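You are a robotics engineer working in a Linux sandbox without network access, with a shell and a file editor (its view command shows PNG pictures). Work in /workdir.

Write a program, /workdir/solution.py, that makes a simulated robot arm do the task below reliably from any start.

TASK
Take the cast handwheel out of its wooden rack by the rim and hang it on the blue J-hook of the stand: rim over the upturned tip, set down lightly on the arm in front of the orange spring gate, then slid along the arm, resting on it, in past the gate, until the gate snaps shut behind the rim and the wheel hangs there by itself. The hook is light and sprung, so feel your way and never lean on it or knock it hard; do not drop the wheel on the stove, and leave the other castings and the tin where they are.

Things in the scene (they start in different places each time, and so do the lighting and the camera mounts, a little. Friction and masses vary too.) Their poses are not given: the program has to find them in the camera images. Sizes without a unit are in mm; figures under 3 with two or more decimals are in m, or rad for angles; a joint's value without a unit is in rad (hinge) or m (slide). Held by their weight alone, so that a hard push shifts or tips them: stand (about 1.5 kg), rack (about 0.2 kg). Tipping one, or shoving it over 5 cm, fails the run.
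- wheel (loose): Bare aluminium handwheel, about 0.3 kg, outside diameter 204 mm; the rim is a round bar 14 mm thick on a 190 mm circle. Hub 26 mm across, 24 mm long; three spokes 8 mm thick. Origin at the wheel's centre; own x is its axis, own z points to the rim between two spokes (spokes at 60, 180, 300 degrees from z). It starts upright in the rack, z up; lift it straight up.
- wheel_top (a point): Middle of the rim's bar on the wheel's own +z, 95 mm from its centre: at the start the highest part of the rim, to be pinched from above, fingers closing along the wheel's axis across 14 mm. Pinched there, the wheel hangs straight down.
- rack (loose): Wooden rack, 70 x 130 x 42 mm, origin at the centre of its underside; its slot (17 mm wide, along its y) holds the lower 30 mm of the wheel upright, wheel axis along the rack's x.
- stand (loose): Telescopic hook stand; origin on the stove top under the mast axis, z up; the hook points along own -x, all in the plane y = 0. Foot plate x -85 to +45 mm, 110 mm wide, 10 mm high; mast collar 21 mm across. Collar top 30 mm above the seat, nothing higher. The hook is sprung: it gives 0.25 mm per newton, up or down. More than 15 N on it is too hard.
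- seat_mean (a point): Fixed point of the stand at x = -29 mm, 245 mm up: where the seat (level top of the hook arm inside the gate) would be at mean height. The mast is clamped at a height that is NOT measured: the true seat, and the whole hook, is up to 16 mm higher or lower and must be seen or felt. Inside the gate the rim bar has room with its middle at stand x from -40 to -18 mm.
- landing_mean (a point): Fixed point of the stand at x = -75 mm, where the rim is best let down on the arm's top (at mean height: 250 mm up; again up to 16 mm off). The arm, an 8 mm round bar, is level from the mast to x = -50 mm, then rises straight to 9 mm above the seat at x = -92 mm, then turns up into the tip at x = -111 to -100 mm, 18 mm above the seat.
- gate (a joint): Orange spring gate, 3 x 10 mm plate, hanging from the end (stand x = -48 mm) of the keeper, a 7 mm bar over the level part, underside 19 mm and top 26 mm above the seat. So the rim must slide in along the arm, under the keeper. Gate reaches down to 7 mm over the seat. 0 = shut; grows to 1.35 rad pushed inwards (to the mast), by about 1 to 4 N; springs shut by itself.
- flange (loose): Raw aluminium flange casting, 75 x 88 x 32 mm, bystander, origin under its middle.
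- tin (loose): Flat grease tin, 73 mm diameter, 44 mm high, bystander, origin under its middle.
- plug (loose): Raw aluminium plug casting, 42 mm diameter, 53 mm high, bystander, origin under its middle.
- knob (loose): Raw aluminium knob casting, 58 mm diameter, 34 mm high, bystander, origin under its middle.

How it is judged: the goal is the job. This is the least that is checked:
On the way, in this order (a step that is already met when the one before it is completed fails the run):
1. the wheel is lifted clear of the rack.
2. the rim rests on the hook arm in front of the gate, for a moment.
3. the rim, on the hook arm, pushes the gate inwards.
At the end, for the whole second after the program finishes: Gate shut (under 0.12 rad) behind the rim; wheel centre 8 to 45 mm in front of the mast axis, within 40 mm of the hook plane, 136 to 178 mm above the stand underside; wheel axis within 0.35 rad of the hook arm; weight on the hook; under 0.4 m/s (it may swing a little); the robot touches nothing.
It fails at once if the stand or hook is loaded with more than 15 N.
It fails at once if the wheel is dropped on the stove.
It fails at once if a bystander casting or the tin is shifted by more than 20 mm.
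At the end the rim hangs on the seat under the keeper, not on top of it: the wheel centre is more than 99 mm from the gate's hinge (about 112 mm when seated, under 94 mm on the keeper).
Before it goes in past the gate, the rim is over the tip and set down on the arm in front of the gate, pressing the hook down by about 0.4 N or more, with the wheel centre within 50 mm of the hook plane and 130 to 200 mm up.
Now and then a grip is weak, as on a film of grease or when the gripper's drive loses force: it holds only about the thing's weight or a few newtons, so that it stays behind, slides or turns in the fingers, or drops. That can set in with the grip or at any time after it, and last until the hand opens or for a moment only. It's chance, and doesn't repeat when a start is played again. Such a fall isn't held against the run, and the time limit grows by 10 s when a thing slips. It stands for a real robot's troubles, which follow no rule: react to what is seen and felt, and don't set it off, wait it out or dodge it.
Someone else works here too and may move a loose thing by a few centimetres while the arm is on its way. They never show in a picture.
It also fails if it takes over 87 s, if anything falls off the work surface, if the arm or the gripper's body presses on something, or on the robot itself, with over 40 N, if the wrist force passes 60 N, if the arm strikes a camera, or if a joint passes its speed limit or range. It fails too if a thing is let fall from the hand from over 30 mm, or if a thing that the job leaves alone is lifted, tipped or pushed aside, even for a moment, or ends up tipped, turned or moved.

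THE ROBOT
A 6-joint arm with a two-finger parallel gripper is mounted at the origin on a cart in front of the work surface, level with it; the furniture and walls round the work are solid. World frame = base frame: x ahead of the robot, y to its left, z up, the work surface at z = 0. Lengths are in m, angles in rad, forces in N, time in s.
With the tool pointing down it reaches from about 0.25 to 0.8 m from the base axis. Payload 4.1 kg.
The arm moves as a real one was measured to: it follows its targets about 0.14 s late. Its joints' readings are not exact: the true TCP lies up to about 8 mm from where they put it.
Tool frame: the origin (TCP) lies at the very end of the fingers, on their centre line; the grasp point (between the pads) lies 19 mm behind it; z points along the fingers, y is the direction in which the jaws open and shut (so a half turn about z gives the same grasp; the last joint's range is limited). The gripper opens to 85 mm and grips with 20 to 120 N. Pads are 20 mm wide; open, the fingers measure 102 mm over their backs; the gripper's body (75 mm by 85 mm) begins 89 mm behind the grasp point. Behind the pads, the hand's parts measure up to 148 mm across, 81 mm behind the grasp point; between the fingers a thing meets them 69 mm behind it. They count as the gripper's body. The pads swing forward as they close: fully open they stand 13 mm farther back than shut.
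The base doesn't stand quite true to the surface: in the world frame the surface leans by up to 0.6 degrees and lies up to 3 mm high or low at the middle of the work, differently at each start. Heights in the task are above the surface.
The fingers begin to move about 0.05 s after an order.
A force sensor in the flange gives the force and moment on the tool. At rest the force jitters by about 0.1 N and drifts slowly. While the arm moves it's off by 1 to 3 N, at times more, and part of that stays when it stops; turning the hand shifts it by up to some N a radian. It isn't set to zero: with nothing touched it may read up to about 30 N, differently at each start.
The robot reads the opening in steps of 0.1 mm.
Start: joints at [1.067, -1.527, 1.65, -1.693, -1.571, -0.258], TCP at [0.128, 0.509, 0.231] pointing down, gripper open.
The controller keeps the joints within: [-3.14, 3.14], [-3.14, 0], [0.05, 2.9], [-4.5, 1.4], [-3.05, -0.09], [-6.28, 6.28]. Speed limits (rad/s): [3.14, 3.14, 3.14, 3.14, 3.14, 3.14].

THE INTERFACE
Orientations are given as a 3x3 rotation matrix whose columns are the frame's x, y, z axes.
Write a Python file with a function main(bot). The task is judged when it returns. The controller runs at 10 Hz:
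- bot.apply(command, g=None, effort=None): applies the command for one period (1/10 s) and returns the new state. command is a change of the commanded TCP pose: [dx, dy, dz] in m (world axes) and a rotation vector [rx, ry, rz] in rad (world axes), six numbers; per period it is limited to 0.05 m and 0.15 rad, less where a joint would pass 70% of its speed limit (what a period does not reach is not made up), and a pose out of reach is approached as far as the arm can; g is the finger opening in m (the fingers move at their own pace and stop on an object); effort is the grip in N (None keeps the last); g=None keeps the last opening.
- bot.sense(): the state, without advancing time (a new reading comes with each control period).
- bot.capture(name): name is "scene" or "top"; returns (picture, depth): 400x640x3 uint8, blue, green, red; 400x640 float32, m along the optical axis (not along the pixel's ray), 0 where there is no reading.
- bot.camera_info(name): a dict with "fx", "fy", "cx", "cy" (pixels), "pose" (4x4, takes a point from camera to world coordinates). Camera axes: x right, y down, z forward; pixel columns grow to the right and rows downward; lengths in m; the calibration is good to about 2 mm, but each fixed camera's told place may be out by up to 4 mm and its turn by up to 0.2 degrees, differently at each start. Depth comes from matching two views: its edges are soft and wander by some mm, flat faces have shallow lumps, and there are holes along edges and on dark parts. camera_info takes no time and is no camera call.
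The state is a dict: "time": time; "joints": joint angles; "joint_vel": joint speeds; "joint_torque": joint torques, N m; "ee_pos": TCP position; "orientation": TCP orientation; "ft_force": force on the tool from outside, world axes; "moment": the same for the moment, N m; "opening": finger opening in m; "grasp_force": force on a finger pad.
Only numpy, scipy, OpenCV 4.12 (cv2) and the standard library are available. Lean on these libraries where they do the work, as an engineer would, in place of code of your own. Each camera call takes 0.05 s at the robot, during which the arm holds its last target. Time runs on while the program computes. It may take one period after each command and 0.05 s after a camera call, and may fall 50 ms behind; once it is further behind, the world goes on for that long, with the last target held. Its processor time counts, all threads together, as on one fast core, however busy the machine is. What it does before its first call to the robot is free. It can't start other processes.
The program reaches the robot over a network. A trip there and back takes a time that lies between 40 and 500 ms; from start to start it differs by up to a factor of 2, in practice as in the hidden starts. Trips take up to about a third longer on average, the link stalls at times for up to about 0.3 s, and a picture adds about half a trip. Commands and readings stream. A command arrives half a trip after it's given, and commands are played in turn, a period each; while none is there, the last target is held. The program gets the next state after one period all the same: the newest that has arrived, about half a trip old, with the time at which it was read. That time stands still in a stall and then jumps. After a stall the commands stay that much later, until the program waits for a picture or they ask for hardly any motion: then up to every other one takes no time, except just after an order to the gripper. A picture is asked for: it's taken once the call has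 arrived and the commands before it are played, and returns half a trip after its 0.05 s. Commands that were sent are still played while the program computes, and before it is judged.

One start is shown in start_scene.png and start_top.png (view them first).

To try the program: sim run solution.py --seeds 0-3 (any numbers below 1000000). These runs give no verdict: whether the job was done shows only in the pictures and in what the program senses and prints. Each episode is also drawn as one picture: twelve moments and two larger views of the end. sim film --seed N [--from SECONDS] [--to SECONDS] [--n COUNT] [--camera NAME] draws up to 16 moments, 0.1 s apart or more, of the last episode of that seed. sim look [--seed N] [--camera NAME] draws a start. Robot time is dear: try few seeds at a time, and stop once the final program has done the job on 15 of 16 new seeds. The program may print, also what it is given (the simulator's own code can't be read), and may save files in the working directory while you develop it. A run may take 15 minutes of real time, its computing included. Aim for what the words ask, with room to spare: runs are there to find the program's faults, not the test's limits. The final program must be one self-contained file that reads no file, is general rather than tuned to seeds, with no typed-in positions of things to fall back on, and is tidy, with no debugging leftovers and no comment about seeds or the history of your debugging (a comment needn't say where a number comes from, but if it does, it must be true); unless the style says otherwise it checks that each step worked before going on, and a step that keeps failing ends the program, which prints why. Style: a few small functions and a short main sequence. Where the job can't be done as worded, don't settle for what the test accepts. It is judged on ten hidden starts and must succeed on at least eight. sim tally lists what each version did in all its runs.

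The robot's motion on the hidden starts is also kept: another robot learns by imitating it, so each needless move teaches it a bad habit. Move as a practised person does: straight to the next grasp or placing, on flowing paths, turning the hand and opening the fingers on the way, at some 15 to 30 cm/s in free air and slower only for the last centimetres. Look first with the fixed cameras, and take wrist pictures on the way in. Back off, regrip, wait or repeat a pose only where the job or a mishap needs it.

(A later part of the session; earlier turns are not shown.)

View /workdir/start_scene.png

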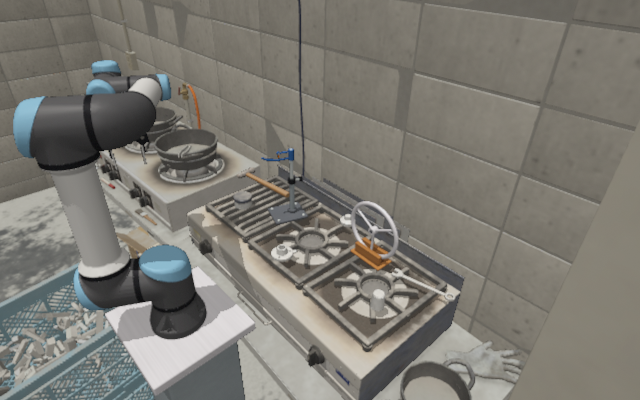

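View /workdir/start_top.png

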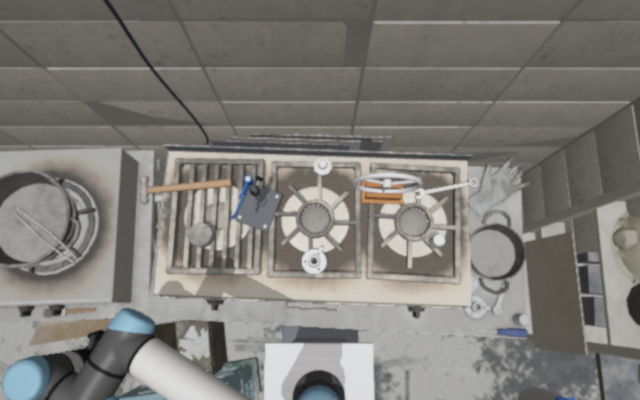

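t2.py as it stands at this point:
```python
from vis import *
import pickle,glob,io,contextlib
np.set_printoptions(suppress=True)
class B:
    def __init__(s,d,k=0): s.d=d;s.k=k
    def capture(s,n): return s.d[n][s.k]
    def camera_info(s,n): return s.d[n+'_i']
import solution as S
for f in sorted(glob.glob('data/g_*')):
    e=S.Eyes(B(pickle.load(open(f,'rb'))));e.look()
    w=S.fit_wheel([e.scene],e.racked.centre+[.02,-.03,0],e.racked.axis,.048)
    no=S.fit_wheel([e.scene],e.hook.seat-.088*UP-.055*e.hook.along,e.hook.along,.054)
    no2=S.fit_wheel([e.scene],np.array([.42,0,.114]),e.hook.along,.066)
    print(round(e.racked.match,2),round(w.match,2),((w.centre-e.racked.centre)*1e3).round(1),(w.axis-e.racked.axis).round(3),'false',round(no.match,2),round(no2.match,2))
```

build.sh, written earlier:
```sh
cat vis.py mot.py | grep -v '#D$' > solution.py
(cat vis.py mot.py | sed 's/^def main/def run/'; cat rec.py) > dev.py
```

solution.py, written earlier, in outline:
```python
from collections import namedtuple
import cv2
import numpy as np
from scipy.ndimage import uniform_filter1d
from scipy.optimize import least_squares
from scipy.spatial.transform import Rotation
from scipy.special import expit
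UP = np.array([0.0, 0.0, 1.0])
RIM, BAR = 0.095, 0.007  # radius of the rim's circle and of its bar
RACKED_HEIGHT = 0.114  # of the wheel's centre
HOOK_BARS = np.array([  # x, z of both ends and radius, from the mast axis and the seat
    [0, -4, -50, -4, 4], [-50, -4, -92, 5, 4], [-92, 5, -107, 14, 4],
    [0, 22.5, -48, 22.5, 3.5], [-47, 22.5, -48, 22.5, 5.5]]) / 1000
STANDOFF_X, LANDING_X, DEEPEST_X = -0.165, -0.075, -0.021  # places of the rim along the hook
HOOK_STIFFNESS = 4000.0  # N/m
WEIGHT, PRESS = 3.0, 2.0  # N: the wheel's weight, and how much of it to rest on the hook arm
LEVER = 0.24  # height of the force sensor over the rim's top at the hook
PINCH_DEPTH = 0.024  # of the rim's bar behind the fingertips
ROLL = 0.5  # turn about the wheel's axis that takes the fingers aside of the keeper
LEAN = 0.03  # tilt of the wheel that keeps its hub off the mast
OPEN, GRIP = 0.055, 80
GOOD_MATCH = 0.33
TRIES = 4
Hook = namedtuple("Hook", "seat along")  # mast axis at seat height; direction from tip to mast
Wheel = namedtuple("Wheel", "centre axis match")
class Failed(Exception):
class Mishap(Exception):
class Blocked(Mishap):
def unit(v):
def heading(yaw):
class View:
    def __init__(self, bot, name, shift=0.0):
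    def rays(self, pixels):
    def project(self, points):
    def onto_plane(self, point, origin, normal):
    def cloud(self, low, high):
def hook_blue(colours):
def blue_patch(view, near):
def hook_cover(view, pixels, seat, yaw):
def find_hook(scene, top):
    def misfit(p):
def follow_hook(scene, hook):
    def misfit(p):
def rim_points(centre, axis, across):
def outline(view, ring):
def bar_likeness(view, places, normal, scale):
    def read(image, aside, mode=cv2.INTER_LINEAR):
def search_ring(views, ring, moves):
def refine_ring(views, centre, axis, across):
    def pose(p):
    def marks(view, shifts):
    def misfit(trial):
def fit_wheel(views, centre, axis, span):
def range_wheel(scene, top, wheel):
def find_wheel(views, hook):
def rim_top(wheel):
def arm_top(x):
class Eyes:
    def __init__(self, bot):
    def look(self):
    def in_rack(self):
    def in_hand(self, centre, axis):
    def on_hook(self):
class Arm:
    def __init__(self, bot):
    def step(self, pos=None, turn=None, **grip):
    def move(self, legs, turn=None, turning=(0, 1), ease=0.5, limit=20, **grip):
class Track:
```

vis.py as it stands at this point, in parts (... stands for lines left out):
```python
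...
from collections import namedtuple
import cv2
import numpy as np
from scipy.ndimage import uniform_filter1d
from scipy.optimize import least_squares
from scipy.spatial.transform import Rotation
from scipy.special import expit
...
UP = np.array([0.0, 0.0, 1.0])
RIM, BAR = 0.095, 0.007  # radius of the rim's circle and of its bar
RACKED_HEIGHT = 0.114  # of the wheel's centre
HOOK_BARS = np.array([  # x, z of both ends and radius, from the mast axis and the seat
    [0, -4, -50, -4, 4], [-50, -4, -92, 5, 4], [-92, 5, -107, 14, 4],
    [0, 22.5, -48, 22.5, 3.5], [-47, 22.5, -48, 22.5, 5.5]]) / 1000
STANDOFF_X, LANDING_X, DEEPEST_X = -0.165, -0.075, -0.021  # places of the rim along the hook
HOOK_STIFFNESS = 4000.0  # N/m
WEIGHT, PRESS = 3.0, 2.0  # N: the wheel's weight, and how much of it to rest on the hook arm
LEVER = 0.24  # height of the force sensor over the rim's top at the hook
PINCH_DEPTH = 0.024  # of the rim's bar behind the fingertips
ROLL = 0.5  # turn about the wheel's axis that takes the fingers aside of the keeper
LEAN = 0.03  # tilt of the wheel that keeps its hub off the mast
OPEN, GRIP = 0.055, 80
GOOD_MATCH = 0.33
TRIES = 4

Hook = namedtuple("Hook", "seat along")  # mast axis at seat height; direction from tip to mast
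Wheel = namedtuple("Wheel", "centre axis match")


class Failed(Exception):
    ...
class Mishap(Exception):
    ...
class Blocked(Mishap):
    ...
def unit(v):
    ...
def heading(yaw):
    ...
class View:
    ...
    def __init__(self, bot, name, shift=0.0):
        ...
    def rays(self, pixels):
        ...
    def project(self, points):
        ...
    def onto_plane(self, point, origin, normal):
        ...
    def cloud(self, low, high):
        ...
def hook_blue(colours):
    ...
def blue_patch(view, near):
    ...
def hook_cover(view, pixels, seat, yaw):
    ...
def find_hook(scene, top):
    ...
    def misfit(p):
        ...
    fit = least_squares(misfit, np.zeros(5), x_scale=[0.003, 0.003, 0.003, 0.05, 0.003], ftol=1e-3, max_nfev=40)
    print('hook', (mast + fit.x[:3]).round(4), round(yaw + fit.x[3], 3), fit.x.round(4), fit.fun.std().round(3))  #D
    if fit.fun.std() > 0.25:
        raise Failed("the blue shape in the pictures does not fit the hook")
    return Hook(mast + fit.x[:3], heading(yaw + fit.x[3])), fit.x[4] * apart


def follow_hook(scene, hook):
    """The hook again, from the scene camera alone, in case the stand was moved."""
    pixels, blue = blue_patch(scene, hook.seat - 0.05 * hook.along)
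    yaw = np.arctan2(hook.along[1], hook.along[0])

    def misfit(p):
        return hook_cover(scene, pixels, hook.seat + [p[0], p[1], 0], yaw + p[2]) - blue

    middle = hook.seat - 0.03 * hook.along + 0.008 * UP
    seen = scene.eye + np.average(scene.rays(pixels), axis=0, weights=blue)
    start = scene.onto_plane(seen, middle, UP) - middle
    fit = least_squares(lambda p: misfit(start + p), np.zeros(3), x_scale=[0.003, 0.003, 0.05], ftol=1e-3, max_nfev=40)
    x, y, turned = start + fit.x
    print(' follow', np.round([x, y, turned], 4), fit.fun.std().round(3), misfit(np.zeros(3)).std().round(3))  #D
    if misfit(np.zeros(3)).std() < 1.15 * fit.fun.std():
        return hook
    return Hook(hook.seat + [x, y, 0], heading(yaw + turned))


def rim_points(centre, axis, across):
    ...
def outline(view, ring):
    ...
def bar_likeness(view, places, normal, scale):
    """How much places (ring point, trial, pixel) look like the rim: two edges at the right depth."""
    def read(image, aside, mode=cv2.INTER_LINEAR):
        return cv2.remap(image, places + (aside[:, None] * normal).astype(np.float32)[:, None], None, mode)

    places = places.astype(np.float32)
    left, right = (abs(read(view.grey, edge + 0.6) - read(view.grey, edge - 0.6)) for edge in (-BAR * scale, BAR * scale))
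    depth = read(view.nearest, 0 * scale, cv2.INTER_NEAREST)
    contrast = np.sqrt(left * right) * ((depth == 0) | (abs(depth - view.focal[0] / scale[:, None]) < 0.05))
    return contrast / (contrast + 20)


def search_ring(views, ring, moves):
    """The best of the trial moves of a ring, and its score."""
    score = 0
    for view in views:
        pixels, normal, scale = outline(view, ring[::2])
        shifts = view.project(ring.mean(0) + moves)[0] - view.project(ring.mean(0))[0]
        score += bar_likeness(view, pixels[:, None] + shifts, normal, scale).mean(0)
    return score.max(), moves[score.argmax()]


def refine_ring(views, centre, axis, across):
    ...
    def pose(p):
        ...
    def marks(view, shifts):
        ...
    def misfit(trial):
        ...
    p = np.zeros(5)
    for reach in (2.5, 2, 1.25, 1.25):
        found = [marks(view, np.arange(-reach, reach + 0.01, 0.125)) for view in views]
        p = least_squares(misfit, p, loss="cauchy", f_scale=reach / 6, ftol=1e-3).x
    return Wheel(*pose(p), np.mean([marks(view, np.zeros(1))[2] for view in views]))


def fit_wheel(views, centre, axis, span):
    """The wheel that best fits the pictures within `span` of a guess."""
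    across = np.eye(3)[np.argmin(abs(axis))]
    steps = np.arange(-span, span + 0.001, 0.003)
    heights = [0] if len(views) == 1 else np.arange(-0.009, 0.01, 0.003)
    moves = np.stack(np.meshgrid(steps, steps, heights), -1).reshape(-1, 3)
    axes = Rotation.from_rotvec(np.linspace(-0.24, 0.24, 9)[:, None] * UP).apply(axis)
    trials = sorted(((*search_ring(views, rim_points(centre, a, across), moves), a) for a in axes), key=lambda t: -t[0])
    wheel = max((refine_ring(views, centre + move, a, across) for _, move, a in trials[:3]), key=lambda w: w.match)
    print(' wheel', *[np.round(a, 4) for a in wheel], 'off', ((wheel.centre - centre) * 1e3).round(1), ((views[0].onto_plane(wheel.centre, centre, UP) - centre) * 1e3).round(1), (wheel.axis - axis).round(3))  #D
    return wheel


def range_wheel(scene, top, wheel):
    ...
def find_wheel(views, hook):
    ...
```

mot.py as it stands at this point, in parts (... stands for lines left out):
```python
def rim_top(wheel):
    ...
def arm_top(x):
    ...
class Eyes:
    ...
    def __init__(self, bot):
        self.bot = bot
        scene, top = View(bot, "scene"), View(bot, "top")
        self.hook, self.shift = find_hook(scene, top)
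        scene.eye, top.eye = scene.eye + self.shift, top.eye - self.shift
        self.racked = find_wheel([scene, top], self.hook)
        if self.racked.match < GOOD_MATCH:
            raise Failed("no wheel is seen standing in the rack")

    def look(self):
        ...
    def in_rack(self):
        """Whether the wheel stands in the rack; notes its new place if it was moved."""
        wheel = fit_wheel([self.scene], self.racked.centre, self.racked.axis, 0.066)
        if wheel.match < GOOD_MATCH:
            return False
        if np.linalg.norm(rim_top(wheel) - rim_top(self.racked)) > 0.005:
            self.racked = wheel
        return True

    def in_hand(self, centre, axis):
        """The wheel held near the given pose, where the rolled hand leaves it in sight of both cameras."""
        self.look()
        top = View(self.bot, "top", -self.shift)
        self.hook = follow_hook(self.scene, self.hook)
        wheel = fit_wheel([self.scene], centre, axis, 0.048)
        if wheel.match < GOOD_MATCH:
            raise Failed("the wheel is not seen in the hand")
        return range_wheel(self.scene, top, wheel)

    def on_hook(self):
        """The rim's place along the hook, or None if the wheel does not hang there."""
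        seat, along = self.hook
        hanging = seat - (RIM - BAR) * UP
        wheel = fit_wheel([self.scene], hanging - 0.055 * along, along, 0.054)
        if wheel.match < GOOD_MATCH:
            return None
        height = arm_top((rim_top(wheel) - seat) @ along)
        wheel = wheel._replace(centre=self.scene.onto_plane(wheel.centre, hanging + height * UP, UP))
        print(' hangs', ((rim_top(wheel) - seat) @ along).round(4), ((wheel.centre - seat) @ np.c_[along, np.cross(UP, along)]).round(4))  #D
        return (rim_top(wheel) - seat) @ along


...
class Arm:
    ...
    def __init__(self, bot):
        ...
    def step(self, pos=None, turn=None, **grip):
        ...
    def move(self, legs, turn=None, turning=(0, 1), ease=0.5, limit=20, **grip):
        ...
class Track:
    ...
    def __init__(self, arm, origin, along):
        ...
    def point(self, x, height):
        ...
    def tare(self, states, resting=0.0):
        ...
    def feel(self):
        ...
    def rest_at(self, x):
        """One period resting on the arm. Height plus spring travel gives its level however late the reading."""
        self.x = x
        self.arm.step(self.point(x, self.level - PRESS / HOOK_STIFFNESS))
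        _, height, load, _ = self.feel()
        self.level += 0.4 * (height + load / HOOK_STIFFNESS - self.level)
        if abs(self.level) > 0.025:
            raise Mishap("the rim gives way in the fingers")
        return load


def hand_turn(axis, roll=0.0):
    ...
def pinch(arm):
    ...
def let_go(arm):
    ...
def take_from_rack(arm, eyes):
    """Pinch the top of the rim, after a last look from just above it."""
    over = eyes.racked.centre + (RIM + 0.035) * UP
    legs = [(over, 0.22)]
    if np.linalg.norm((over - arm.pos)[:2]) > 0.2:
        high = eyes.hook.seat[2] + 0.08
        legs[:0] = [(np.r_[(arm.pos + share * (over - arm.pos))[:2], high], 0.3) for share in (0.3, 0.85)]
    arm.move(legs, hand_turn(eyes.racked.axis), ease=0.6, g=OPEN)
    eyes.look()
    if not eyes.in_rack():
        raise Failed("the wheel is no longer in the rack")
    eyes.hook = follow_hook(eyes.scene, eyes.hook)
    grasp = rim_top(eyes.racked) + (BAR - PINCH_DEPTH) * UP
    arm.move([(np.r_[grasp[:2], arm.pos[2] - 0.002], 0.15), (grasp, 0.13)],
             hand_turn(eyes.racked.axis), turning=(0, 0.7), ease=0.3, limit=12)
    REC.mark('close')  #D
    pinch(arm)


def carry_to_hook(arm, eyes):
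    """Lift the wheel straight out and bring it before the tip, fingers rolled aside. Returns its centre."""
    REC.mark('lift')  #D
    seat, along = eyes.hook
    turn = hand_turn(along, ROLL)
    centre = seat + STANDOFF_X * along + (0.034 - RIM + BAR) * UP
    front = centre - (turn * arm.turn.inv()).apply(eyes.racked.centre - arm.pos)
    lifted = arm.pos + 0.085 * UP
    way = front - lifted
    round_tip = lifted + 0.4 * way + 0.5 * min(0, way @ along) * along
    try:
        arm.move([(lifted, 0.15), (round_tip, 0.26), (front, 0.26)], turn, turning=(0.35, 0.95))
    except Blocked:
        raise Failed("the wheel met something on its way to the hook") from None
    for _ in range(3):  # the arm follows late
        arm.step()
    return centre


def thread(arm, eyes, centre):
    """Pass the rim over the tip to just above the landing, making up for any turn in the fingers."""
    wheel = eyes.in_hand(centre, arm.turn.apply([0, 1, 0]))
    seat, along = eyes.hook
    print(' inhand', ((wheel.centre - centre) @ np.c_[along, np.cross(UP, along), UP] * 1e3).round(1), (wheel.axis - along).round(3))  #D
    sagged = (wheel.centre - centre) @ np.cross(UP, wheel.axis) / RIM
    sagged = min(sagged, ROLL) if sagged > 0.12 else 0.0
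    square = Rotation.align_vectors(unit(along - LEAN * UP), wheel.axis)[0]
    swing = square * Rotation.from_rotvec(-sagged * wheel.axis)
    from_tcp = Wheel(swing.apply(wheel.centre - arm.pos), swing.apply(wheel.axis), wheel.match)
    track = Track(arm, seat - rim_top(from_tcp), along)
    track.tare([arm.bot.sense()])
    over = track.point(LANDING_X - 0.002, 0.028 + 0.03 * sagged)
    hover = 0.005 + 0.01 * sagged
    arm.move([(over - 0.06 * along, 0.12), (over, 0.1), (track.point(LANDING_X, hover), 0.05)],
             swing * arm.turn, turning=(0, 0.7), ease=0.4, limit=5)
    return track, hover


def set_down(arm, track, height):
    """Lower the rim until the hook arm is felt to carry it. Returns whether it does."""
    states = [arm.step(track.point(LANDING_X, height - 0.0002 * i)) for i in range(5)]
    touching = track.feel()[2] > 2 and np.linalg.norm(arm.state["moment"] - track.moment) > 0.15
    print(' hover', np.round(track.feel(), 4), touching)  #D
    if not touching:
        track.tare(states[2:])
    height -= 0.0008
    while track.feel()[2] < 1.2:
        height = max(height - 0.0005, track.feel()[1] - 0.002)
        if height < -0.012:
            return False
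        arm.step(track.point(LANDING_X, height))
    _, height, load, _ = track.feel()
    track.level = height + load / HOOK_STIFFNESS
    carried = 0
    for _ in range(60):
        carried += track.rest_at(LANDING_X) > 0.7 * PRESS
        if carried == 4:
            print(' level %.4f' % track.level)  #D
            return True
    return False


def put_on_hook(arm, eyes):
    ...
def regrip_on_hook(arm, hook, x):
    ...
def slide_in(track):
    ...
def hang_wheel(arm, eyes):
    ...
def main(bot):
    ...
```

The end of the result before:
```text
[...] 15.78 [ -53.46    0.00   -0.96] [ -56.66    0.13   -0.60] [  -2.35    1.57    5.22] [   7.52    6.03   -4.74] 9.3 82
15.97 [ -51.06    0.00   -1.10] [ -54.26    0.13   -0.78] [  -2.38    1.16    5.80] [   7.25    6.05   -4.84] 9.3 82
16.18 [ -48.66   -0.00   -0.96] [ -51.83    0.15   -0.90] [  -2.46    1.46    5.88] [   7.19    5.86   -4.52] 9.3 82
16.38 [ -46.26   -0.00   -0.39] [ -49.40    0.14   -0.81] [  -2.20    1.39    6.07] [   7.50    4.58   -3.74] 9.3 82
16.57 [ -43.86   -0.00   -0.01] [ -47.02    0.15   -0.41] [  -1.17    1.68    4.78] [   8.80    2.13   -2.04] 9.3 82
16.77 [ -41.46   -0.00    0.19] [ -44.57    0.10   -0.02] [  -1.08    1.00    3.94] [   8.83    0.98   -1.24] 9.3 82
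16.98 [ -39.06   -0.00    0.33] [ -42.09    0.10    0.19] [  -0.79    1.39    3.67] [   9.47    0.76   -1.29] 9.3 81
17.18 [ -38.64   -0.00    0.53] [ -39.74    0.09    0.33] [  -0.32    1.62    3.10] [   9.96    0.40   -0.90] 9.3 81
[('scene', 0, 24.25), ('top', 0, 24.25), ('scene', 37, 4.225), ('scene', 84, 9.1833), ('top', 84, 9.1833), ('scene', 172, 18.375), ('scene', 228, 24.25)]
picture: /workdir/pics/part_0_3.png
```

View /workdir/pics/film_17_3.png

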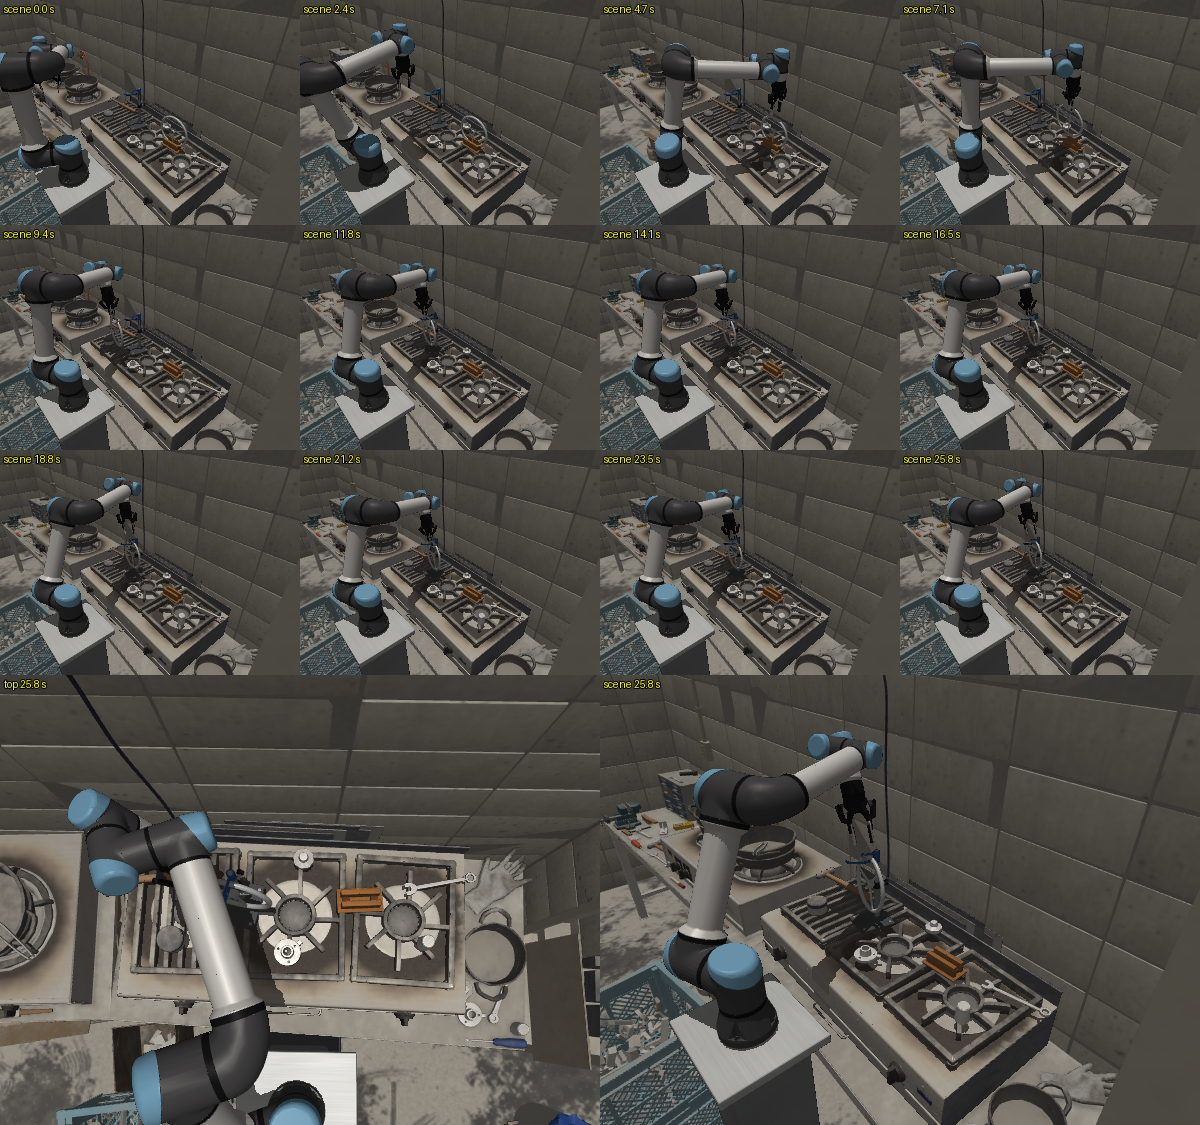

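```bash
cd /workdir; cat > t3.py <<'E'
import solution as S,pickle,glob,numpy as np,cv2
from solution import *
np.set_printoptions(suppress=True)
class B:
    def __init__(s,d,k=0): s.d=d;s.k=k
    def capture(s,n): return s.d[n][s.k]
    def camera_info(s,n): return s.d[n+'_i']
def draw(v,c,ax,S=7,h=42):
    px,_=v.project(c);u,w=px.astype(int)
    im=cv2.resize(v.picture[w-h:w+h,u-h:u+h].astype('u1'),None,fx=S,fy=S,interpolation=cv2.INTER_CUBIC)
    for p in v.project(rim_points(c,ax,np.array([.1,1,.2])))[0][::2]:
        cv2.circle(im,tuple(((p-[u-h,w-h]+.5)*S).astype(int).tolist()),1,(0,0,255),-1)
    return im
if __name__=='__main__':
  b=B(pickle.load(open(sorted(glob.glob('data/g_*'))[5],'rb')));e=Eyes(b)
  V=[View(b,'scene',e.shift),View(b,'top',-e.shift)]
  m=fit_wheel(V[:1],*e.racked[:2],.03); r=range_wheel(*V,m)
  print(e.racked,m,r,sep='\n')
  cv2.imwrite('pics/z.png',np.vstack([np.hstack([draw(v,*w[:2]) for w in(e.racked,m,r)]) for v in V]))
E
python3 t3.py
```

View /workdir/pics/z.png

```text
Wheel(centre=array([0.63435739, 0.17084056, 0.11476499]), axis=array([ 0.95790822, -0.2870627 , -0.00261767]), match=np.float32(0.46553475))
Wheel(centre=array([0.64037743, 0.16703984, 0.11476371]), axis=array([ 0.93206453, -0.35992453,  0.04135268]), match=np.float32(0.56188405))
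Wheel(centre=array([0.63372288, 0.15896088, 0.120532  ]), axis=array([ 0.93086907, -0.36302473,  0.0411803 ]), match=np.float32(0.44953027))
```

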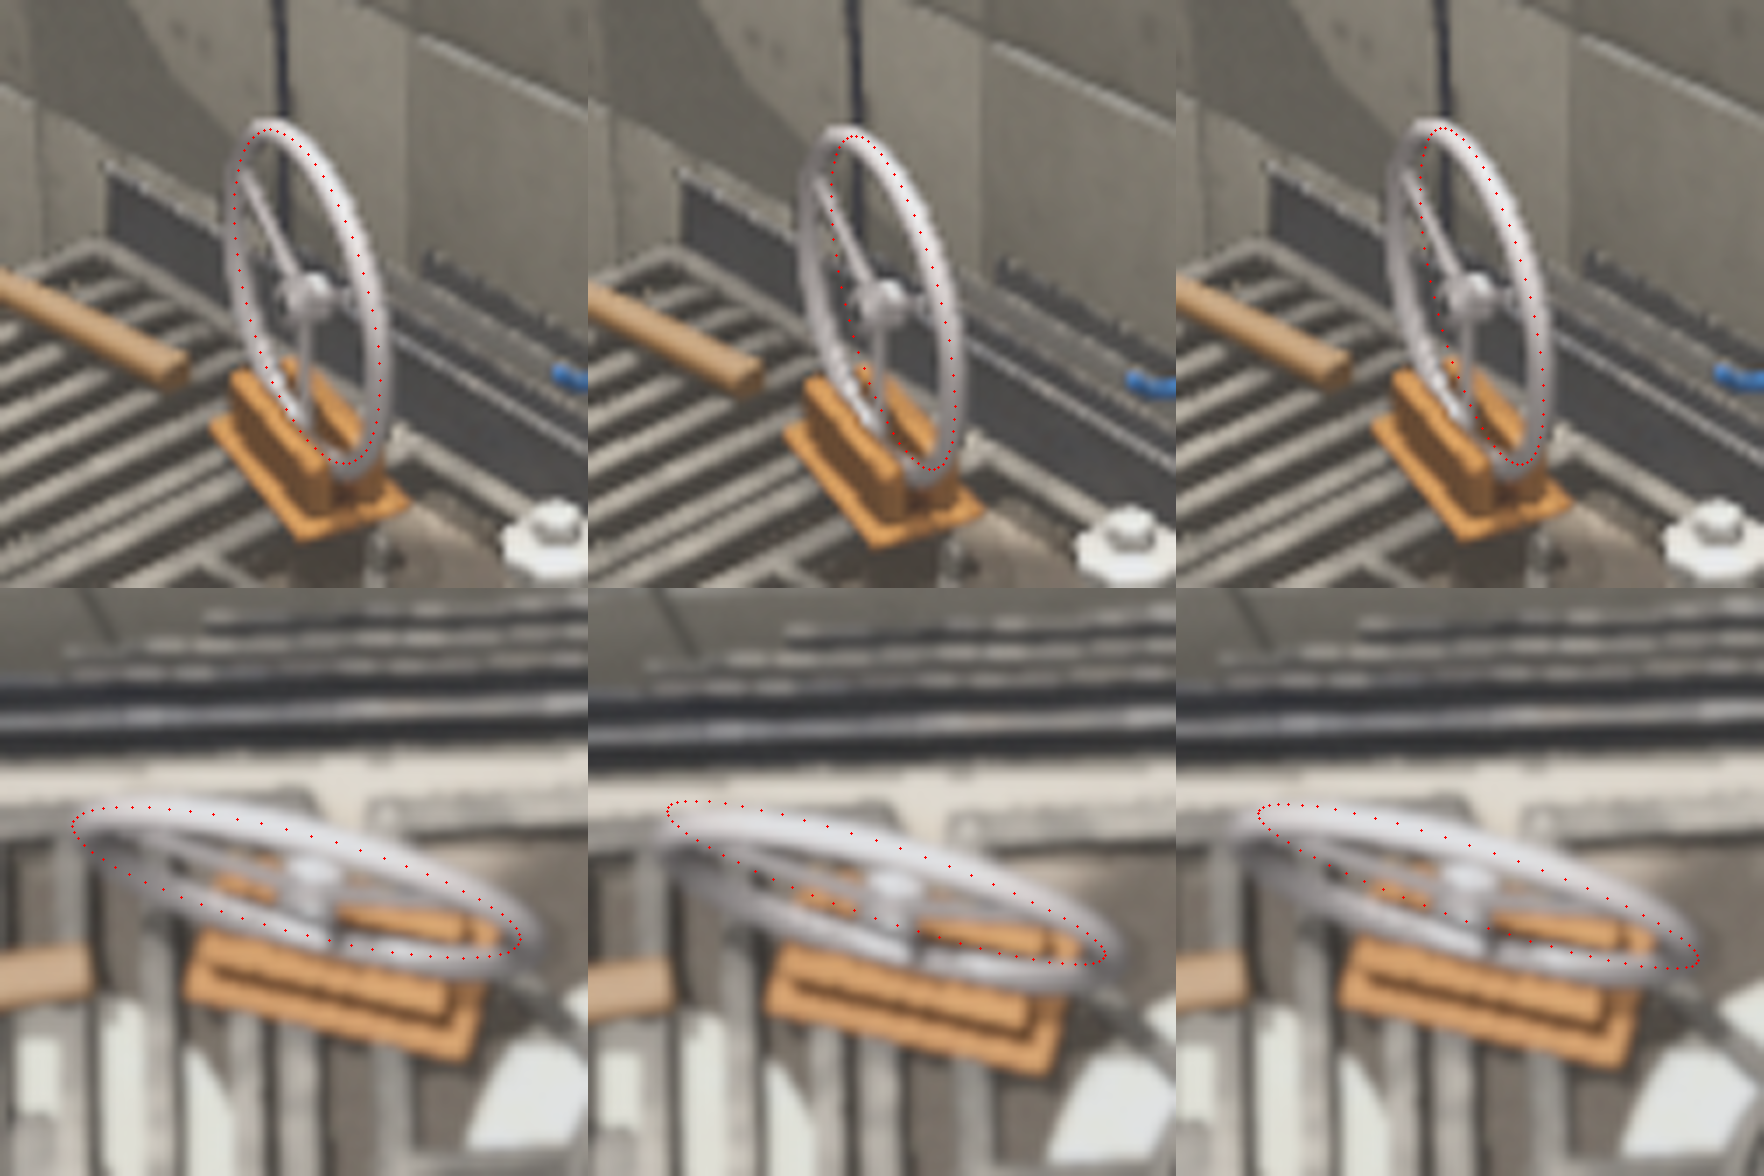

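```bash
cd /workdir; cat > ed.py <<'E'
def rep(s,a,b):
    assert a in s,a
    return s.replace(a,b)
def between(s,a,b,new): return s[:s.index(a)]+new+s[s.index(b):]
E
python3 - <<'E'
from ed import *
s=open('vis.py').read()
s=rep(s,"(abs(read(view.grey, edge + 0.6) - read(view.grey, edge - 0.6)) for","(read(view.grey, edge + 0.6) - read(view.grey, edge - 0.6) for")
s=between(s,"    contrast = np.sqrt(left","def search_ring",'''    contrast = np.sqrt(abs(left * right)) * ((depth == 0) | (abs(depth - view.focal[0] / scale[:, None]) < 0.05))
    dark = (left < 0) & (right > 0)  # more likely a gap than the metal
    return contrast / (contrast + 20) * np.where(dark, 0.5, 1)


''')
s=rep(s,'''axis, span):
    """The wheel that best fits the pictures within `span` of a guess."""''','''axis, span, turns=4):
    """The wheel that best fits the pictures within `span` and some small turns of a guess."""''')
s=rep(s,"np.linspace(-0.24, 0.24, 9)[:, None]","0.06 * np.arange(-turns, turns + 1)[:, None]")
s=rep(s,'''def follow_hook(scene, hook):
    """The hook again, from the scene camera alone, in case the stand was moved."""
    pixels, blue = blue_patch(scene, hook.seat - 0.05 * hook.along)
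''','''def follow_hook(scene, hook, wheel):
    """The hook again, in case the stand was moved, leaving out what the wheel's rim may cover."""
    pixels, blue = blue_patch(scene, hook.seat - 0.05 * hook.along)
    rim, scale = scene.project(rim_points(wheel.centre, wheel.axis, UP))
    clear = np.all(np.linalg.norm(pixels[:, None] - rim, axis=2) > BAR * scale + 1, axis=1)
    pixels, blue = pixels[clear], blue[clear]
''')
s=rep(s,"= -0.165,","= -0.128,")
s=rep(s,"GOOD_MATCH = 0.33","GOOD_MATCH = 0.3")
open('vis.py','w').write(s)
s=open('mot.py').read()
s=rep(s,'''        self.hook = follow_hook(self.scene, self.hook)
        wheel = fit_wheel([self.scene], centre, axis, 0.048)''','''        wheel = fit_wheel([self.scene], centre, axis, 0.048, turns=0)''')
s=rep(s,"        return range_wheel(","        self.hook = follow_hook(self.scene, self.hook, wheel)\n        return range_wheel(")
s=rep(s,'''            self.racked = wheel
''','''            self.racked = wheel
        self.hook = follow_hook(self.scene, self.hook, wheel)
''')
s=rep(s,"    eyes.hook = follow_hook(eyes.scene, eyes.hook)\n","")
s=rep(s,'''        height = arm_top((rim''','''        seat, along = self.hook = follow_hook(self.scene, self.hook, wheel)
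        height = arm_top((rim''')
s=rep(s,'''    arm.move([(np.r_[grasp[:2], arm.pos[2] - 0.002], 0.15), (grasp, 0.13)],''','''    arm.move([(np.r_[grasp[:2], arm.pos[2] - 0.002], 0.15), (grasp, 0.13)],''')
s=rep(s,"seat + STANDOFF_X * along + (0.034","seat + STANDOFF_X * along + 0.006 * np.cross(UP, along) + (0.036")
s=rep(s,"    way = front - lifted\n","    lined_up = front - 0.05 * along\n    way = lined_up - lifted\n")
s=rep(s,"(front, 0.26)], turn, turning=(0.35, 0.95)","(lined_up, 0.26), (front, 0.12)], turn, turning=(0.3, 0.85)")
s=rep(s,'''    arm.move([(over - 0.06 * along, 0.12), (over, 0.1), (track.point(LANDING_X, hover), 0.05)],
             swing * arm.turn, turning=(0, 0.7), ease=0.4, limit=5)
''','''    lined_up = over + min(0, (arm.pos - over) @ along + 0.006) * along
    if sagged:
        arm.move([(lined_up, 0.03)], swing * arm.turn, ease=0.8)
    arm.move([(lined_up, 0.1), (over, 0.1), (track.point(LANDING_X, hover), 0.05)],
             swing * start, turning=(0, 0.7), ease=0.3, limit=5)
    arm.step()
    eyes.look()  # while the arm settles
    eyes.hook = follow_hook(eyes.scene, eyes.hook, from_tcp._replace(centre=arm.pos + from_tcp.centre))
    if np.any(eyes.hook.seat != seat):
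        track.origin, track.along = eyes.hook.seat - rim_top(from_tcp), eyes.hook.along
        arm.move([(arm.pos + 0.005 * UP, 0.04), (track.point(LANDING_X, hover), 0.04)], ease=0.3, limit=5)
        arm.step()
''')
s=rep(s,"    swing = square * Rotation.from_rotvec(-sagged * wheel.axis)\n","    swing = square * Rotation.from_rotvec(-sagged * wheel.axis)\n    turn = swing * arm.turn\n")
s=rep(s,"swing * arm.turn, ease","turn, ease"); s=rep(s,"swing * start, turning","turn, turning")
s=rep(s,"0.0002 * i)) for i in range(5)]","0.0004 * i)) for i in (1, 2, 3)]")
s=rep(s,"states[2:]","states"); s=rep(s,"height -= 0.0008","height -= 0.0012")
s=rep(s,"self.level += 0.4 *","self.level += 0.5 *")
s=rep(s,"    for _ in range(3):  # the arm follows late","    for _ in range(2):  # the arm follows late")
open('mot.py','w').write(s)
E
sh build.sh; python3 t2.py
```

```text
0.48 0.53 [ 0.2  0.1 -0. ] [-0.002  0.007  0.009] false 0.14 0.16
0.53 0.59 [ 0.1  0.  -0. ] [-0.     0.005  0.005] false 0.21 0.15
0.56 0.6 [-0.5 -0.2 -0. ] [ 0.     0.    -0.004] false 0.15 0.18
0.54 0.57 [-0.5 -0.1  0. ] [ 0.     0.    -0.009] false 0.16 0.25
0.55 0.64 [ 0.  -0.1  0. ] [-0.    -0.001 -0.001] false 0.32 0.19
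0.46 0.53 [-0.4 -0.4 -0. ] [-0.001 -0.003 -0.006] false 0.14 0.18
0.52 0.6 [ 0.3 -0.4  0. ] [0.    0.003 0.008] false 0.16 0.18
0.52 0.59 [-0.5 -0.1  0. ] [-0.001 -0.003 -0.007] false 0.14 0.17
```

```bash
cd /workdir; python3 - <<'E'
from ed import *
s=open('vis.py').read()
s=rep(s,"GOOD_MATCH = 0.3","GOOD_MATCH, FAIR_MATCH = 0.36, 0.27  # of a rim with the picture")
open('vis.py','w').write(s)
s=open('mot.py').read()
s=rep(s,'''GOOD_MATCH:
            raise Failed("the wheel is not seen in the hand''','''FAIR_MATCH:
            raise Failed("the wheel is not seen in the hand''')
open('mot.py','w').write(s)
E
sh build.sh; sim run dev.py --seeds 3-12 | cut -c1-170 | grep -v drawn
```

```text
seed 3: ran (20.89 s, 0.57 s of it while the program computed)
  peaks (forces smoothed over 0.04 s; joint_speed as a share of its limit): {'wrist_N': 3.7, 'joint_speed': 0.36}; upsets: ['stand was moved 25 mm at 9.2 s']
  printed:
    hook [0.5638 0.1452 0.2456] -0.225 [-0.0051 -0.0012  0.0043 -0.01   -0.0011] 0.139
     wheel [ 0.5657 -0.1712  0.1137] [0.9983 0.0576 0.01  ] 0.5248 off [ -2.4 -12.6  -0.3] [ -2.7 -12.8  -0. ] [-0.001  0.034  0.01 ]
     wheel [ 0.5653 -0.1718  0.1137] [0.9976 0.0654 0.0221] 0.468 off [-0.4 -0.6 -0. ] [-0.4 -0.6  0. ] [-0.001  0.008  0.012]
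     follow [ 0.      0.     -0.0003] 0.124 0.124
     wheel [0.4334 0.1708 0.1936] [ 0.9696 -0.2442  0.0151] 0.4115 off [-7.  -8.9  0. ] [-7.  -8.9  0. ] [-0.005 -0.021  0.015]
     follow [-0.0132  0.0215  0.0242] 0.137 0.527
     range 0.205 [ 11.9  17.4 -12. ]
     inhand [ 0.9  2.8 -9.7] [-0.009 -0.04   0.01 ]
     follow [-0.0003 -0.0005 -0.0254] 0.134 0.138
     hover [-0.0751  0.0043  0.0397 -0.1567] False
     level -0.0024
     snap -0.0341 peak 2.37
     wheel [0.5258 0.1745 0.1576] [ 0.9805 -0.1945  0.0265] 0.4517 off [29.  -3.3 -0. ] [29.  -3.3  0. ] [0.001 0.005 0.026]
     follow [-0.0005 -0.0005  0.0212] 0.153 0.167
     hangs -0.0284 [-0.0259  0.0026]
    The wheel hangs behind the gate.
    data/r_05543.pkl
seed 4: ran (19.52 s, 0.52 s of it while the program computed)
  peaks (forces smoothed over 0.04 s; joint_speed as a share of its limit): {'wrist_N': 3.75, 'joint_speed': 0.18}
  printed:
    hook [ 0.6051 -0.1726  0.2589] -0.235 [-0.0006  0.0011  0.0054  0.002   0.    ] 0.138
     wheel [0.6346 0.1715 0.1146] [ 0.9574 -0.2886 -0.0065] 0.4641 off [-2.4  0.5  0.6] [-1.8  1.2  0. ] [ 0.017  0.051 -0.006]
     wheel [0.633  0.169  0.1146] [ 0.9574 -0.2885 -0.0103] 0.4726 off [-1.6 -2.6  0. ] [-1.6 -2.6 -0. ] [-0.     0.    -0.004]
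     follow [-0.0003 -0.0004 -0.011 ] 0.136 0.137
     wheel [ 0.4823 -0.1314  0.2069] [ 0.973  -0.2305  0.0122] 0.5063 off [ 0.3  5.6 -0. ] [0.3 5.6 0. ] [0.    0.002 0.012]
     follow [-0.001  -0.0007 -0.0262] 0.134 0.139
     range 0.236 [ 2.  2. -2.]
     inhand [-0.2  7.2 -0.4] [0.002 0.012 0.03 ]
     follow [-0.0001 -0.0002 -0.0015] 0.138 0.139
     hover [-0.0751  0.0041  0.2458 -0.6844] False
     level -0.0016
     snap -0.0332 peak 2.73
     wheel [ 0.5784 -0.1638  0.1709] [ 0.9647 -0.2618  0.0269] 0.546 off [26.8 -4.   0. ] [26.8 -4.  -0. ] [-0.008 -0.029  0.027]
     follow [-0.0016 -0.001  -0.0049] 0.137 0.156
     hangs -0.0306 [-0.028   0.0023]
    The wheel hangs behind the gate.
    data/r_54331.pkl
seed 5: ran (21.72 s, 0.56 s of it while the program computed)
  peaks (forces smoothed over 0.04 s; joint_speed as a share of its limit): {'wrist_N': 4.09, 'joint_speed': 0.32}
  printed:
    hook [0.6236 0.1837 0.2623] -0.312 [-0.0027 -0.0025  0.0082  0.0063  0.0002] 0.146
     wheel [ 0.5624 -0.1746  0.1148] [ 0.9886 -0.1507 -0.004 ] 0.5461 off [-10.7 -11.5   0.8] [ -9.8 -10.9  -0. ] [ 0.001  0.009 -0.004]
     wheel [ 0.5618 -0.1752  0.1148] [ 0.9888 -0.1489 -0.0046] 0.5773 off [-0.6 -0.6 -0. ] [-0.6 -0.6 -0. ] [ 0.     0.002 -0.001]
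     follow [-0.0004 -0.0005 -0.0173] 0.12 0.123
     wheel [0.4949 0.2134 0.2103] [ 0.9441 -0.3295  0.0061] 0.4606 off [ -8.7 -15.2   0. ] [ -8.7 -15.2   0. ] [-0.008 -0.023  0.006]
     follow [-0.0003 -0.0005 -0.012 ] 0.121 0.122
     range 0.231 [ 18.7  26.3 -17. ]
     inhand [  2.9  -0.7 -10.9] [-0.005 -0.016  0.009]
     follow [-0.0003 -0.0006 -0.0173] 0.133 0.135
     hover [-0.0751  0.0041  0.9128 -0.2081] False
     level -0.0065
     snap -0.0345 peak 2.33
     wheel [0.5968 0.195  0.1743] [ 0.9541 -0.2994  0.0068] 0.5053 off [25.6 -5.6 -0. ] [25.6 -5.6 -0. ] [0.002 0.007 0.007]
     follow [-0.0041 -0.0044 -0.0439] 0.134 0.174
     hangs -0.0274 [-0.0267  0.0068]
    The wheel hangs behind the gate.
    data/r_09861.pkl
seed 6: ran (18.65 s, 0.51 s of it while the program computed)
  peaks (forces smoothed over 0.04 s; joint_speed as a share of its limit): {'wrist_N': 3.86, 'joint_speed': 0.21}
  printed:
    hook [ 0.6415 -0.1563  0.2662] -0.122 [-0.0081  0.0031  0.0043  0.0115 -0.0011] 0.144
     wheel [0.6035 0.1526 0.1224] [ 0.9961 -0.0881 -0.0074] 0.5159 off [ -6.5 -14.2   8.4] [ 2.2 -4.  -0. ] [ 0.003  0.03  -0.007]
     wheel [0.6036 0.152  0.1224] [ 0.9965 -0.0834  0.0039] 0.5863 off [ 0.1 -0.6 -0. ] [ 0.1 -0.6  0. ] [0.    0.005 0.011]
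     follow [-0.0001 -0.0002 -0.0073] 0.133 0.135
     wheel [ 0.5131 -0.1366  0.2142] [ 0.9917 -0.1278  0.0172] 0.5423 off [-2.1 -1.8 -0. ] [-2.1 -1.8  0. ] [-0.001 -0.006  0.017]
     follow [-0.0004 -0.0003 -0.0145] 0.133 0.136
     range 0.235 [ 2.1  2.  -2. ]
     inhand [ 1.1  1.1 -3.4] [-0.001 -0.004  0.012]
     follow [ 0.     -0.0002 -0.0064] 0.141 0.142
     hover [-0.0751  0.0043  0.4734 -0.4812] False
     level 0.0016
     snap -0.0356 peak 2.67
     wheel [ 0.614  -0.1508  0.1782] [ 0.992  -0.126   0.0025] 0.5695 off [27.1 -1.2  0. ] [27.1 -1.2 -0. ] [-0.001 -0.005  0.003]
     follow [-0.002  -0.0014 -0.0255] 0.128 0.137
     hangs -0.0282 [-0.028   0.0021]
    The wheel hangs behind the gate.
    data/r_99138.pkl
seed 7: ran (19.27 s, 0.55 s of it while the program computed)
  peaks (forces smoothed over 0.04 s; joint_speed as a share of its limit): {'wrist_N': 3.75, 'joint_speed': 0.26}
  printed:
    hook [0.61   0.1928 0.245 ] 0.233 [-0.0057 -0.0019  0.002  -0.0066 -0.0008] 0.146
     wheel [ 0.5861 -0.1374  0.1121] [ 0.9824 -0.1869 -0.001 ] 0.5185 off [-6.3 -9.7 -1.9] [ -8.4 -11.4  -0. ] [ 0.011  0.052 -0.001]
     wheel [ 0.5851 -0.1383  0.1121] [ 0.9822 -0.1877 -0.0002] 0.5175 off [-1.  -0.9  0. ] [-1.  -0.9  0. ] [-0.    -0.001  0.001]
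     follow [0.0001 0.0002 0.0045] 0.147 0.147
     wheel [0.483  0.1736 0.193 ] [0.9708 0.2385 0.0269] 0.4996 off [-1.   4.6 -0. ] [-1.   4.6  0. ] [-0.002  0.008  0.027]
     follow [0.0002 0.0004 0.0141] 0.156 0.156
     range 0.241 [-1.1 -1.5  1. ]
     inhand [-0.3  4.1 -1.2] [-0.     0.001  0.002]
     follow [0.0001 0.0003 0.0029] 0.155 0.155
     hover [-0.0751  0.0042  0.2113 -0.3912] False
     level 0.0014
     snap -0.0367 peak 2.67
     wheel [0.5834 0.1894 0.157 ] [0.973  0.2298 0.0219] 0.5036 off [27.   9.3  0. ] [27.   9.3  0. ] [-0.    -0.001  0.022]
     follow [-0.0041 -0.0044 -0.0417] 0.153 0.186
     hangs -0.024 [-0.0219  0.0053]
    The wheel hangs behind the gate.
    data/r_01855.pkl
seed 8: ran (18.47 s, 0.57 s of it while the program computed)
  peaks (forces smoothed over 0.04 s; joint_speed as a share of its limit): {'wrist_N': 3.91, 'joint_speed': 0.25}
  printed:
    hook [ 0.63   -0.1734  0.2391] -0.088 [-0.0072  0.0019  0.0057  0.0053  0.0008] 0.15
     wheel [0.5856 0.1963 0.1186] [ 0.9795  0.2015 -0.0047] 0.5258 off [-6.8 -5.9  4.6] [-1.8  0.1  0. ] [-0.008  0.042 -0.005]
     wheel [0.5854 0.1956 0.1186] [0.9793 0.202  0.011 ] 0.5214 off [-0.2 -0.6  0. ] [-0.2 -0.6  0. ] [-0.     0.     0.016]
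     follow [-0.0002 -0.0002 -0.0066] 0.143 0.144
     wheel [ 0.4994 -0.1572  0.1871] [ 0.9957 -0.0912  0.0178] 0.5479 off [-3.6 -1.1 -0. ] [-3.6 -1.1 -0. ] [-0.    -0.003  0.018]
     follow [-0.001  -0.0005 -0.0168] 0.139 0.144
     range 0.294 [ 3.2  2.8 -3. ]
     inhand [-1.   1.2 -3. ] [-0.    -0.005  0.011]
     follow [ 0.0001  0.     -0.0011] 0.145 0.145
     hover [-0.0751  0.0041  0.2292 -0.3662] False
     level 0.0013
     snap -0.0356 peak 2.65
     wheel [ 0.6027 -0.17    0.1511] [ 0.9949 -0.1008  0.0048] 0.613 off [27.6 -1.4 -0. ] [27.6 -1.4  0. ] [-0.001 -0.013  0.005]
     follow [-0.0035 -0.002  -0.0301] 0.134 0.161
     hangs -0.0246 [-0.0242  0.0026]
    The wheel hangs behind the gate.
    data/r_47319.pkl
seed 9: ran (19.17 s, 0.58 s of it while the program computed)
  peaks (forces smoothed over 0.04 s; joint_speed as a share of its limit): {'wrist_N': 3.47, 'joint_speed': 0.28}
  printed:
    hook [0.634  0.1541 0.2575] 0.292 [-0.0119 -0.0008  0.0066 -0.0006 -0.0038] 0.149
     wheel [ 0.6211 -0.1334  0.1171] [ 0.9805  0.1964 -0.0102] 0.4829 off [-4.4 -3.2  3.1] [-1.  -0.4 -0. ] [-0.003  0.016 -0.01 ]
     wheel [ 0.6218 -0.133   0.1171] [0.9786 0.2058 0.0063] 0.5648 off [0.7 0.3 0. ] [0.7 0.3 0. ] [-0.002  0.009  0.016]
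     follow [0.0012 0.0014 0.0181] 0.152 0.151
     wheel [0.512  0.1253 0.2055] [ 0.9614  0.2751 -0.0005] 0.568 off [2.3 2.2 0. ] [2.3 2.2 0. ] [ 0.004 -0.013 -0.001]
     follow [0.0009 0.0012 0.0303] 0.161 0.159
     range 0.253 [ 1.1  1.4 -1. ]
     inhand [2.6 1.2 0.2] [ 0.005 -0.016 -0.005]
     follow [0.0012 0.0014 0.0124] 0.158 0.156
     hover [-0.0751  0.0042  0.2772 -0.1175] False
     level 0.0015
     snap -0.0351 peak 2.54
     wheel [0.609  0.1482 0.1695] [0.9621 0.2727 0.0025] 0.5887 off [27.6  9.9  0. ] [27.6  9.9  0. ] [ 0.004 -0.015  0.002]
     follow [-0.0012 -0.0015 -0.0007] 0.149 0.164
     hangs -0.0259 [-0.0257  0.0016]
    The wheel hangs behind the gate.
    data/r_69516.pkl
seed 10: ran (19.64 s, 0.55 s of it while the program computed)
  peaks (forces smoothed over 0.04 s; joint_speed as a share of its limit): {'wrist_N': 3.09, 'joint_speed': 0.26}
  printed:
    hook [ 0.6025 -0.1908  0.2581] 0.226 [ 0.0011  0.001  -0.0015 -0.0012  0.0004] 0.148
     wheel [0.6368 0.1445 0.1221] [ 0.9711 -0.2387 -0.0085] 0.4939 off [-13.  -20.9   8.1] [ -3.6 -10.6  -0. ] [ 0.014  0.052 -0.008]
     wheel [0.636  0.1429 0.1221] [ 0.9695 -0.2448 -0.0148] 0.4681 off [-0.7 -1.6  0. ] [-0.7 -1.6  0. ] [-0.002 -0.006 -0.006]
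     follow [0.0003 0.0004 0.0098] 0.14 0.141
     wheel [ 0.4718 -0.2144  0.2061] [0.9783 0.207  0.0112] 0.5761 off [-4.6 -0.6 -0. ] [-4.6 -0.6 -0. ] [ 0.004 -0.017  0.011]
     follow [-0.0003  0.0002  0.0121] 0.138 0.14
     range 0.257 [ 3.2  2.7 -3. ]
     inhand [-0.5  2.5 -3.6] [ 0.003 -0.012  0.005]
     follow [0.0001 0.0003 0.0094] 0.142 0.142
     hover [-0.0751  0.0042  0.7279 -0.4055] False
     level 0.0005
     snap -0.0341 peak 2.55
     wheel [ 0.5743 -0.195   0.1701] [ 0.9732  0.2297 -0.0132] 0.6042 off [25.4  8.1 -0. ] [25.4  8.1  0. ] [-0.001  0.005 -0.013]
     follow [0.0001 0.0002 0.0142] 0.141 0.148
     hangs -0.0271 [-0.0284  0.0022]
    The wheel hangs behind the gate.
    data/r_32433.pkl
seed 11: ran (48.88 s, 0.51 s of it while the program computed)
  peaks (forces smoothed over 0.04 s; joint_speed as a share of its limit): {'wrist_N': 3.66, 'joint_speed': 0.19}
  printed:
    hook [ 0.5655 -0.1348  0.2349] -0.262 [-0.0049  0.002   0.0039  0.0045 -0.0002] 0.125
     wheel [0.5654 0.1657 0.1107] [ 0.9454 -0.3259  0.0025] 0.4998 off [-3.  -6.5 -3.3] [ -6.4 -10.6  -0. ] [0.003 0.007 0.003]
     wheel [0.5657 0.1657 0.1107] [ 0.9447 -0.328   0.002 ] 0.5297 off [ 0.3  0.1 -0. ] [0.3 0.1 0. ] [-0.001 -0.002 -0.001]
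     follow [0.0004 0.0004 0.0107] 0.123 0.124
     wheel [ 0.4383 -0.0941  0.1829] [ 0.9665 -0.2548  0.0322] 0.4851 off [-5.1  1.8 -0. ] [-5.1  1.8 -0. ] [0.001 0.004 0.032]
     follow [0.0002 0.0003 0.007 ] 0.125 0.126
     range 0.161 [ 21.5  22.3 -22. ]
     inhand [ 10.8  30.3 -22.2] [0.005 0.023 0.031]
     follow [0.0004 0.0005 0.0161] 0.13 0.132
     hover [-0.0751  0.0073 -0.1095 -0.6833] False
    The hook arm was not felt under the rim; looking again.
     wheel [ 0.441  -0.0923  0.1829] [ 0.9686 -0.2455  0.0403] 0.4742 off [-2.4  3.5 -0. ] [-2.4  3.5  0. ] [0.003 0.014 0.04 ]
     follow [0.0002 0.0003 0.0061] 0.126 0.126
     range 0.173 [ 24.5  25.4 -25. ]
     inhand [ 15.4  36.2 -25.7] [0.007 0.031 0.041]
     follow [0.0004 0.0005 0.0127] 0.149 0.15
     hover [-0.0751  0.0079 -0.085  -0.7884] False
    The hook arm was not felt under the rim; looking again.
     wheel [ 0.4418 -0.0912  0.1829] [ 0.9686 -0.2444  0.0466] 0.4832 off [-1.6  4.6 -0. ] [-1.6  4.6 -0. ] [0.003 0.015 0.047]
     follow [0.0002 0.0002 0.0059] 0.125 0.126
     range 0.171 [ 23.5  24.4 -24. ]
     inhand [ 16.   37.9 -27. ] [0.006 0.028 0.035]
     follow [0.0004 0.0004 0.0119] 0.154 0.155
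     hover [-0.0751  0.0081  0.1288 -0.6387] False
    The hook arm was not felt under the rim; looking again.
     wheel [ 0.4419 -0.0913  0.1829] [ 0.9684 -0.2451  0.0466] 0.481 off [-1.6  4.5 -0. ] [-1.6  4.5 -0. ] [0.003 0.014 0.047]
     follow [0.0002 0.0003 0.0065] 0.126 0.126
     range 0.192 [ 23.5  24.4 -24. ]
     inhand [ 15.9  38.  -26.9] [0.006 0.027 0.036]
     follow [0.0004 0.0004 0.0121] 0.154 0.154
     hover [-0.0751  0.0081 -0.1953 -0.7278] False
    The hook arm was not felt under the rim; looking again.
    Stopped: the rim does not come to rest on the hook arm.
    data/r_70964.pkl
seed 12: ran (20.98 s, 0.5 s of it while the program computed)
  peaks (forces smoothed over 0.04 s; joint_speed as a share of its limit): {'wrist_N': 4.24, 'joint_speed': 0.28}
  printed:
    hook [0.5805 0.1999 0.2348] -0.255 [-0.0009 -0.0005 -0.0003  0.0135  0.0007] 0.198
     wheel [ 0.5854 -0.1867  0.1187] [ 0.9732 -0.2301  0.0007] 0.4923 off [ -8.7 -12.7   4.7] [-3.7 -8.8 -0. ] [0.001 0.006 0.001]
     wheel [ 0.5849 -0.1869  0.1187] [ 0.9746 -0.2241  0.0065] 0.5432 off [-0.5 -0.2 -0. ] [-0.5 -0.2  0. ] [0.001 0.006 0.006]
     follow [0.0012 0.0006 0.0193] 0.235 0.236
     wheel [0.4567 0.2328 0.1828] [ 0.969  -0.2456  0.027 ] 0.4734 off [-1.5 -5.3 -0. ] [-1.5 -5.3  0. ] [0.001 0.007 0.027]
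     follow [-0.0004  0.     -0.0013] 0.218 0.218
     range 0.257 [  9.7  14.7 -10. ]
     inhand [ 5.2  9.6 -9.4] [0.002 0.01  0.024]
     follow [-0.0003 -0.0003 -0.0187] 0.209 0.21
     hover [-0.0751  0.0042  0.8332 -0.4654] False
     level -0.0011
     snap -0.0339 peak 2.74
     wheel [0.5538 0.2077 0.1468] [ 0.9707 -0.24   -0.0116] 0.4986 off [26.5 -6.1 -0. ] [26.5 -6.1  0. ] [ 0.003  0.013 -0.012]
     follow [-0.0012 -0.0013  0.0129] 0.215 0.236
     hangs -0.0267 [-0.0278  0.0008]
    The wheel hangs behind the gate.
    data/r_66386.pkl
10 run
```

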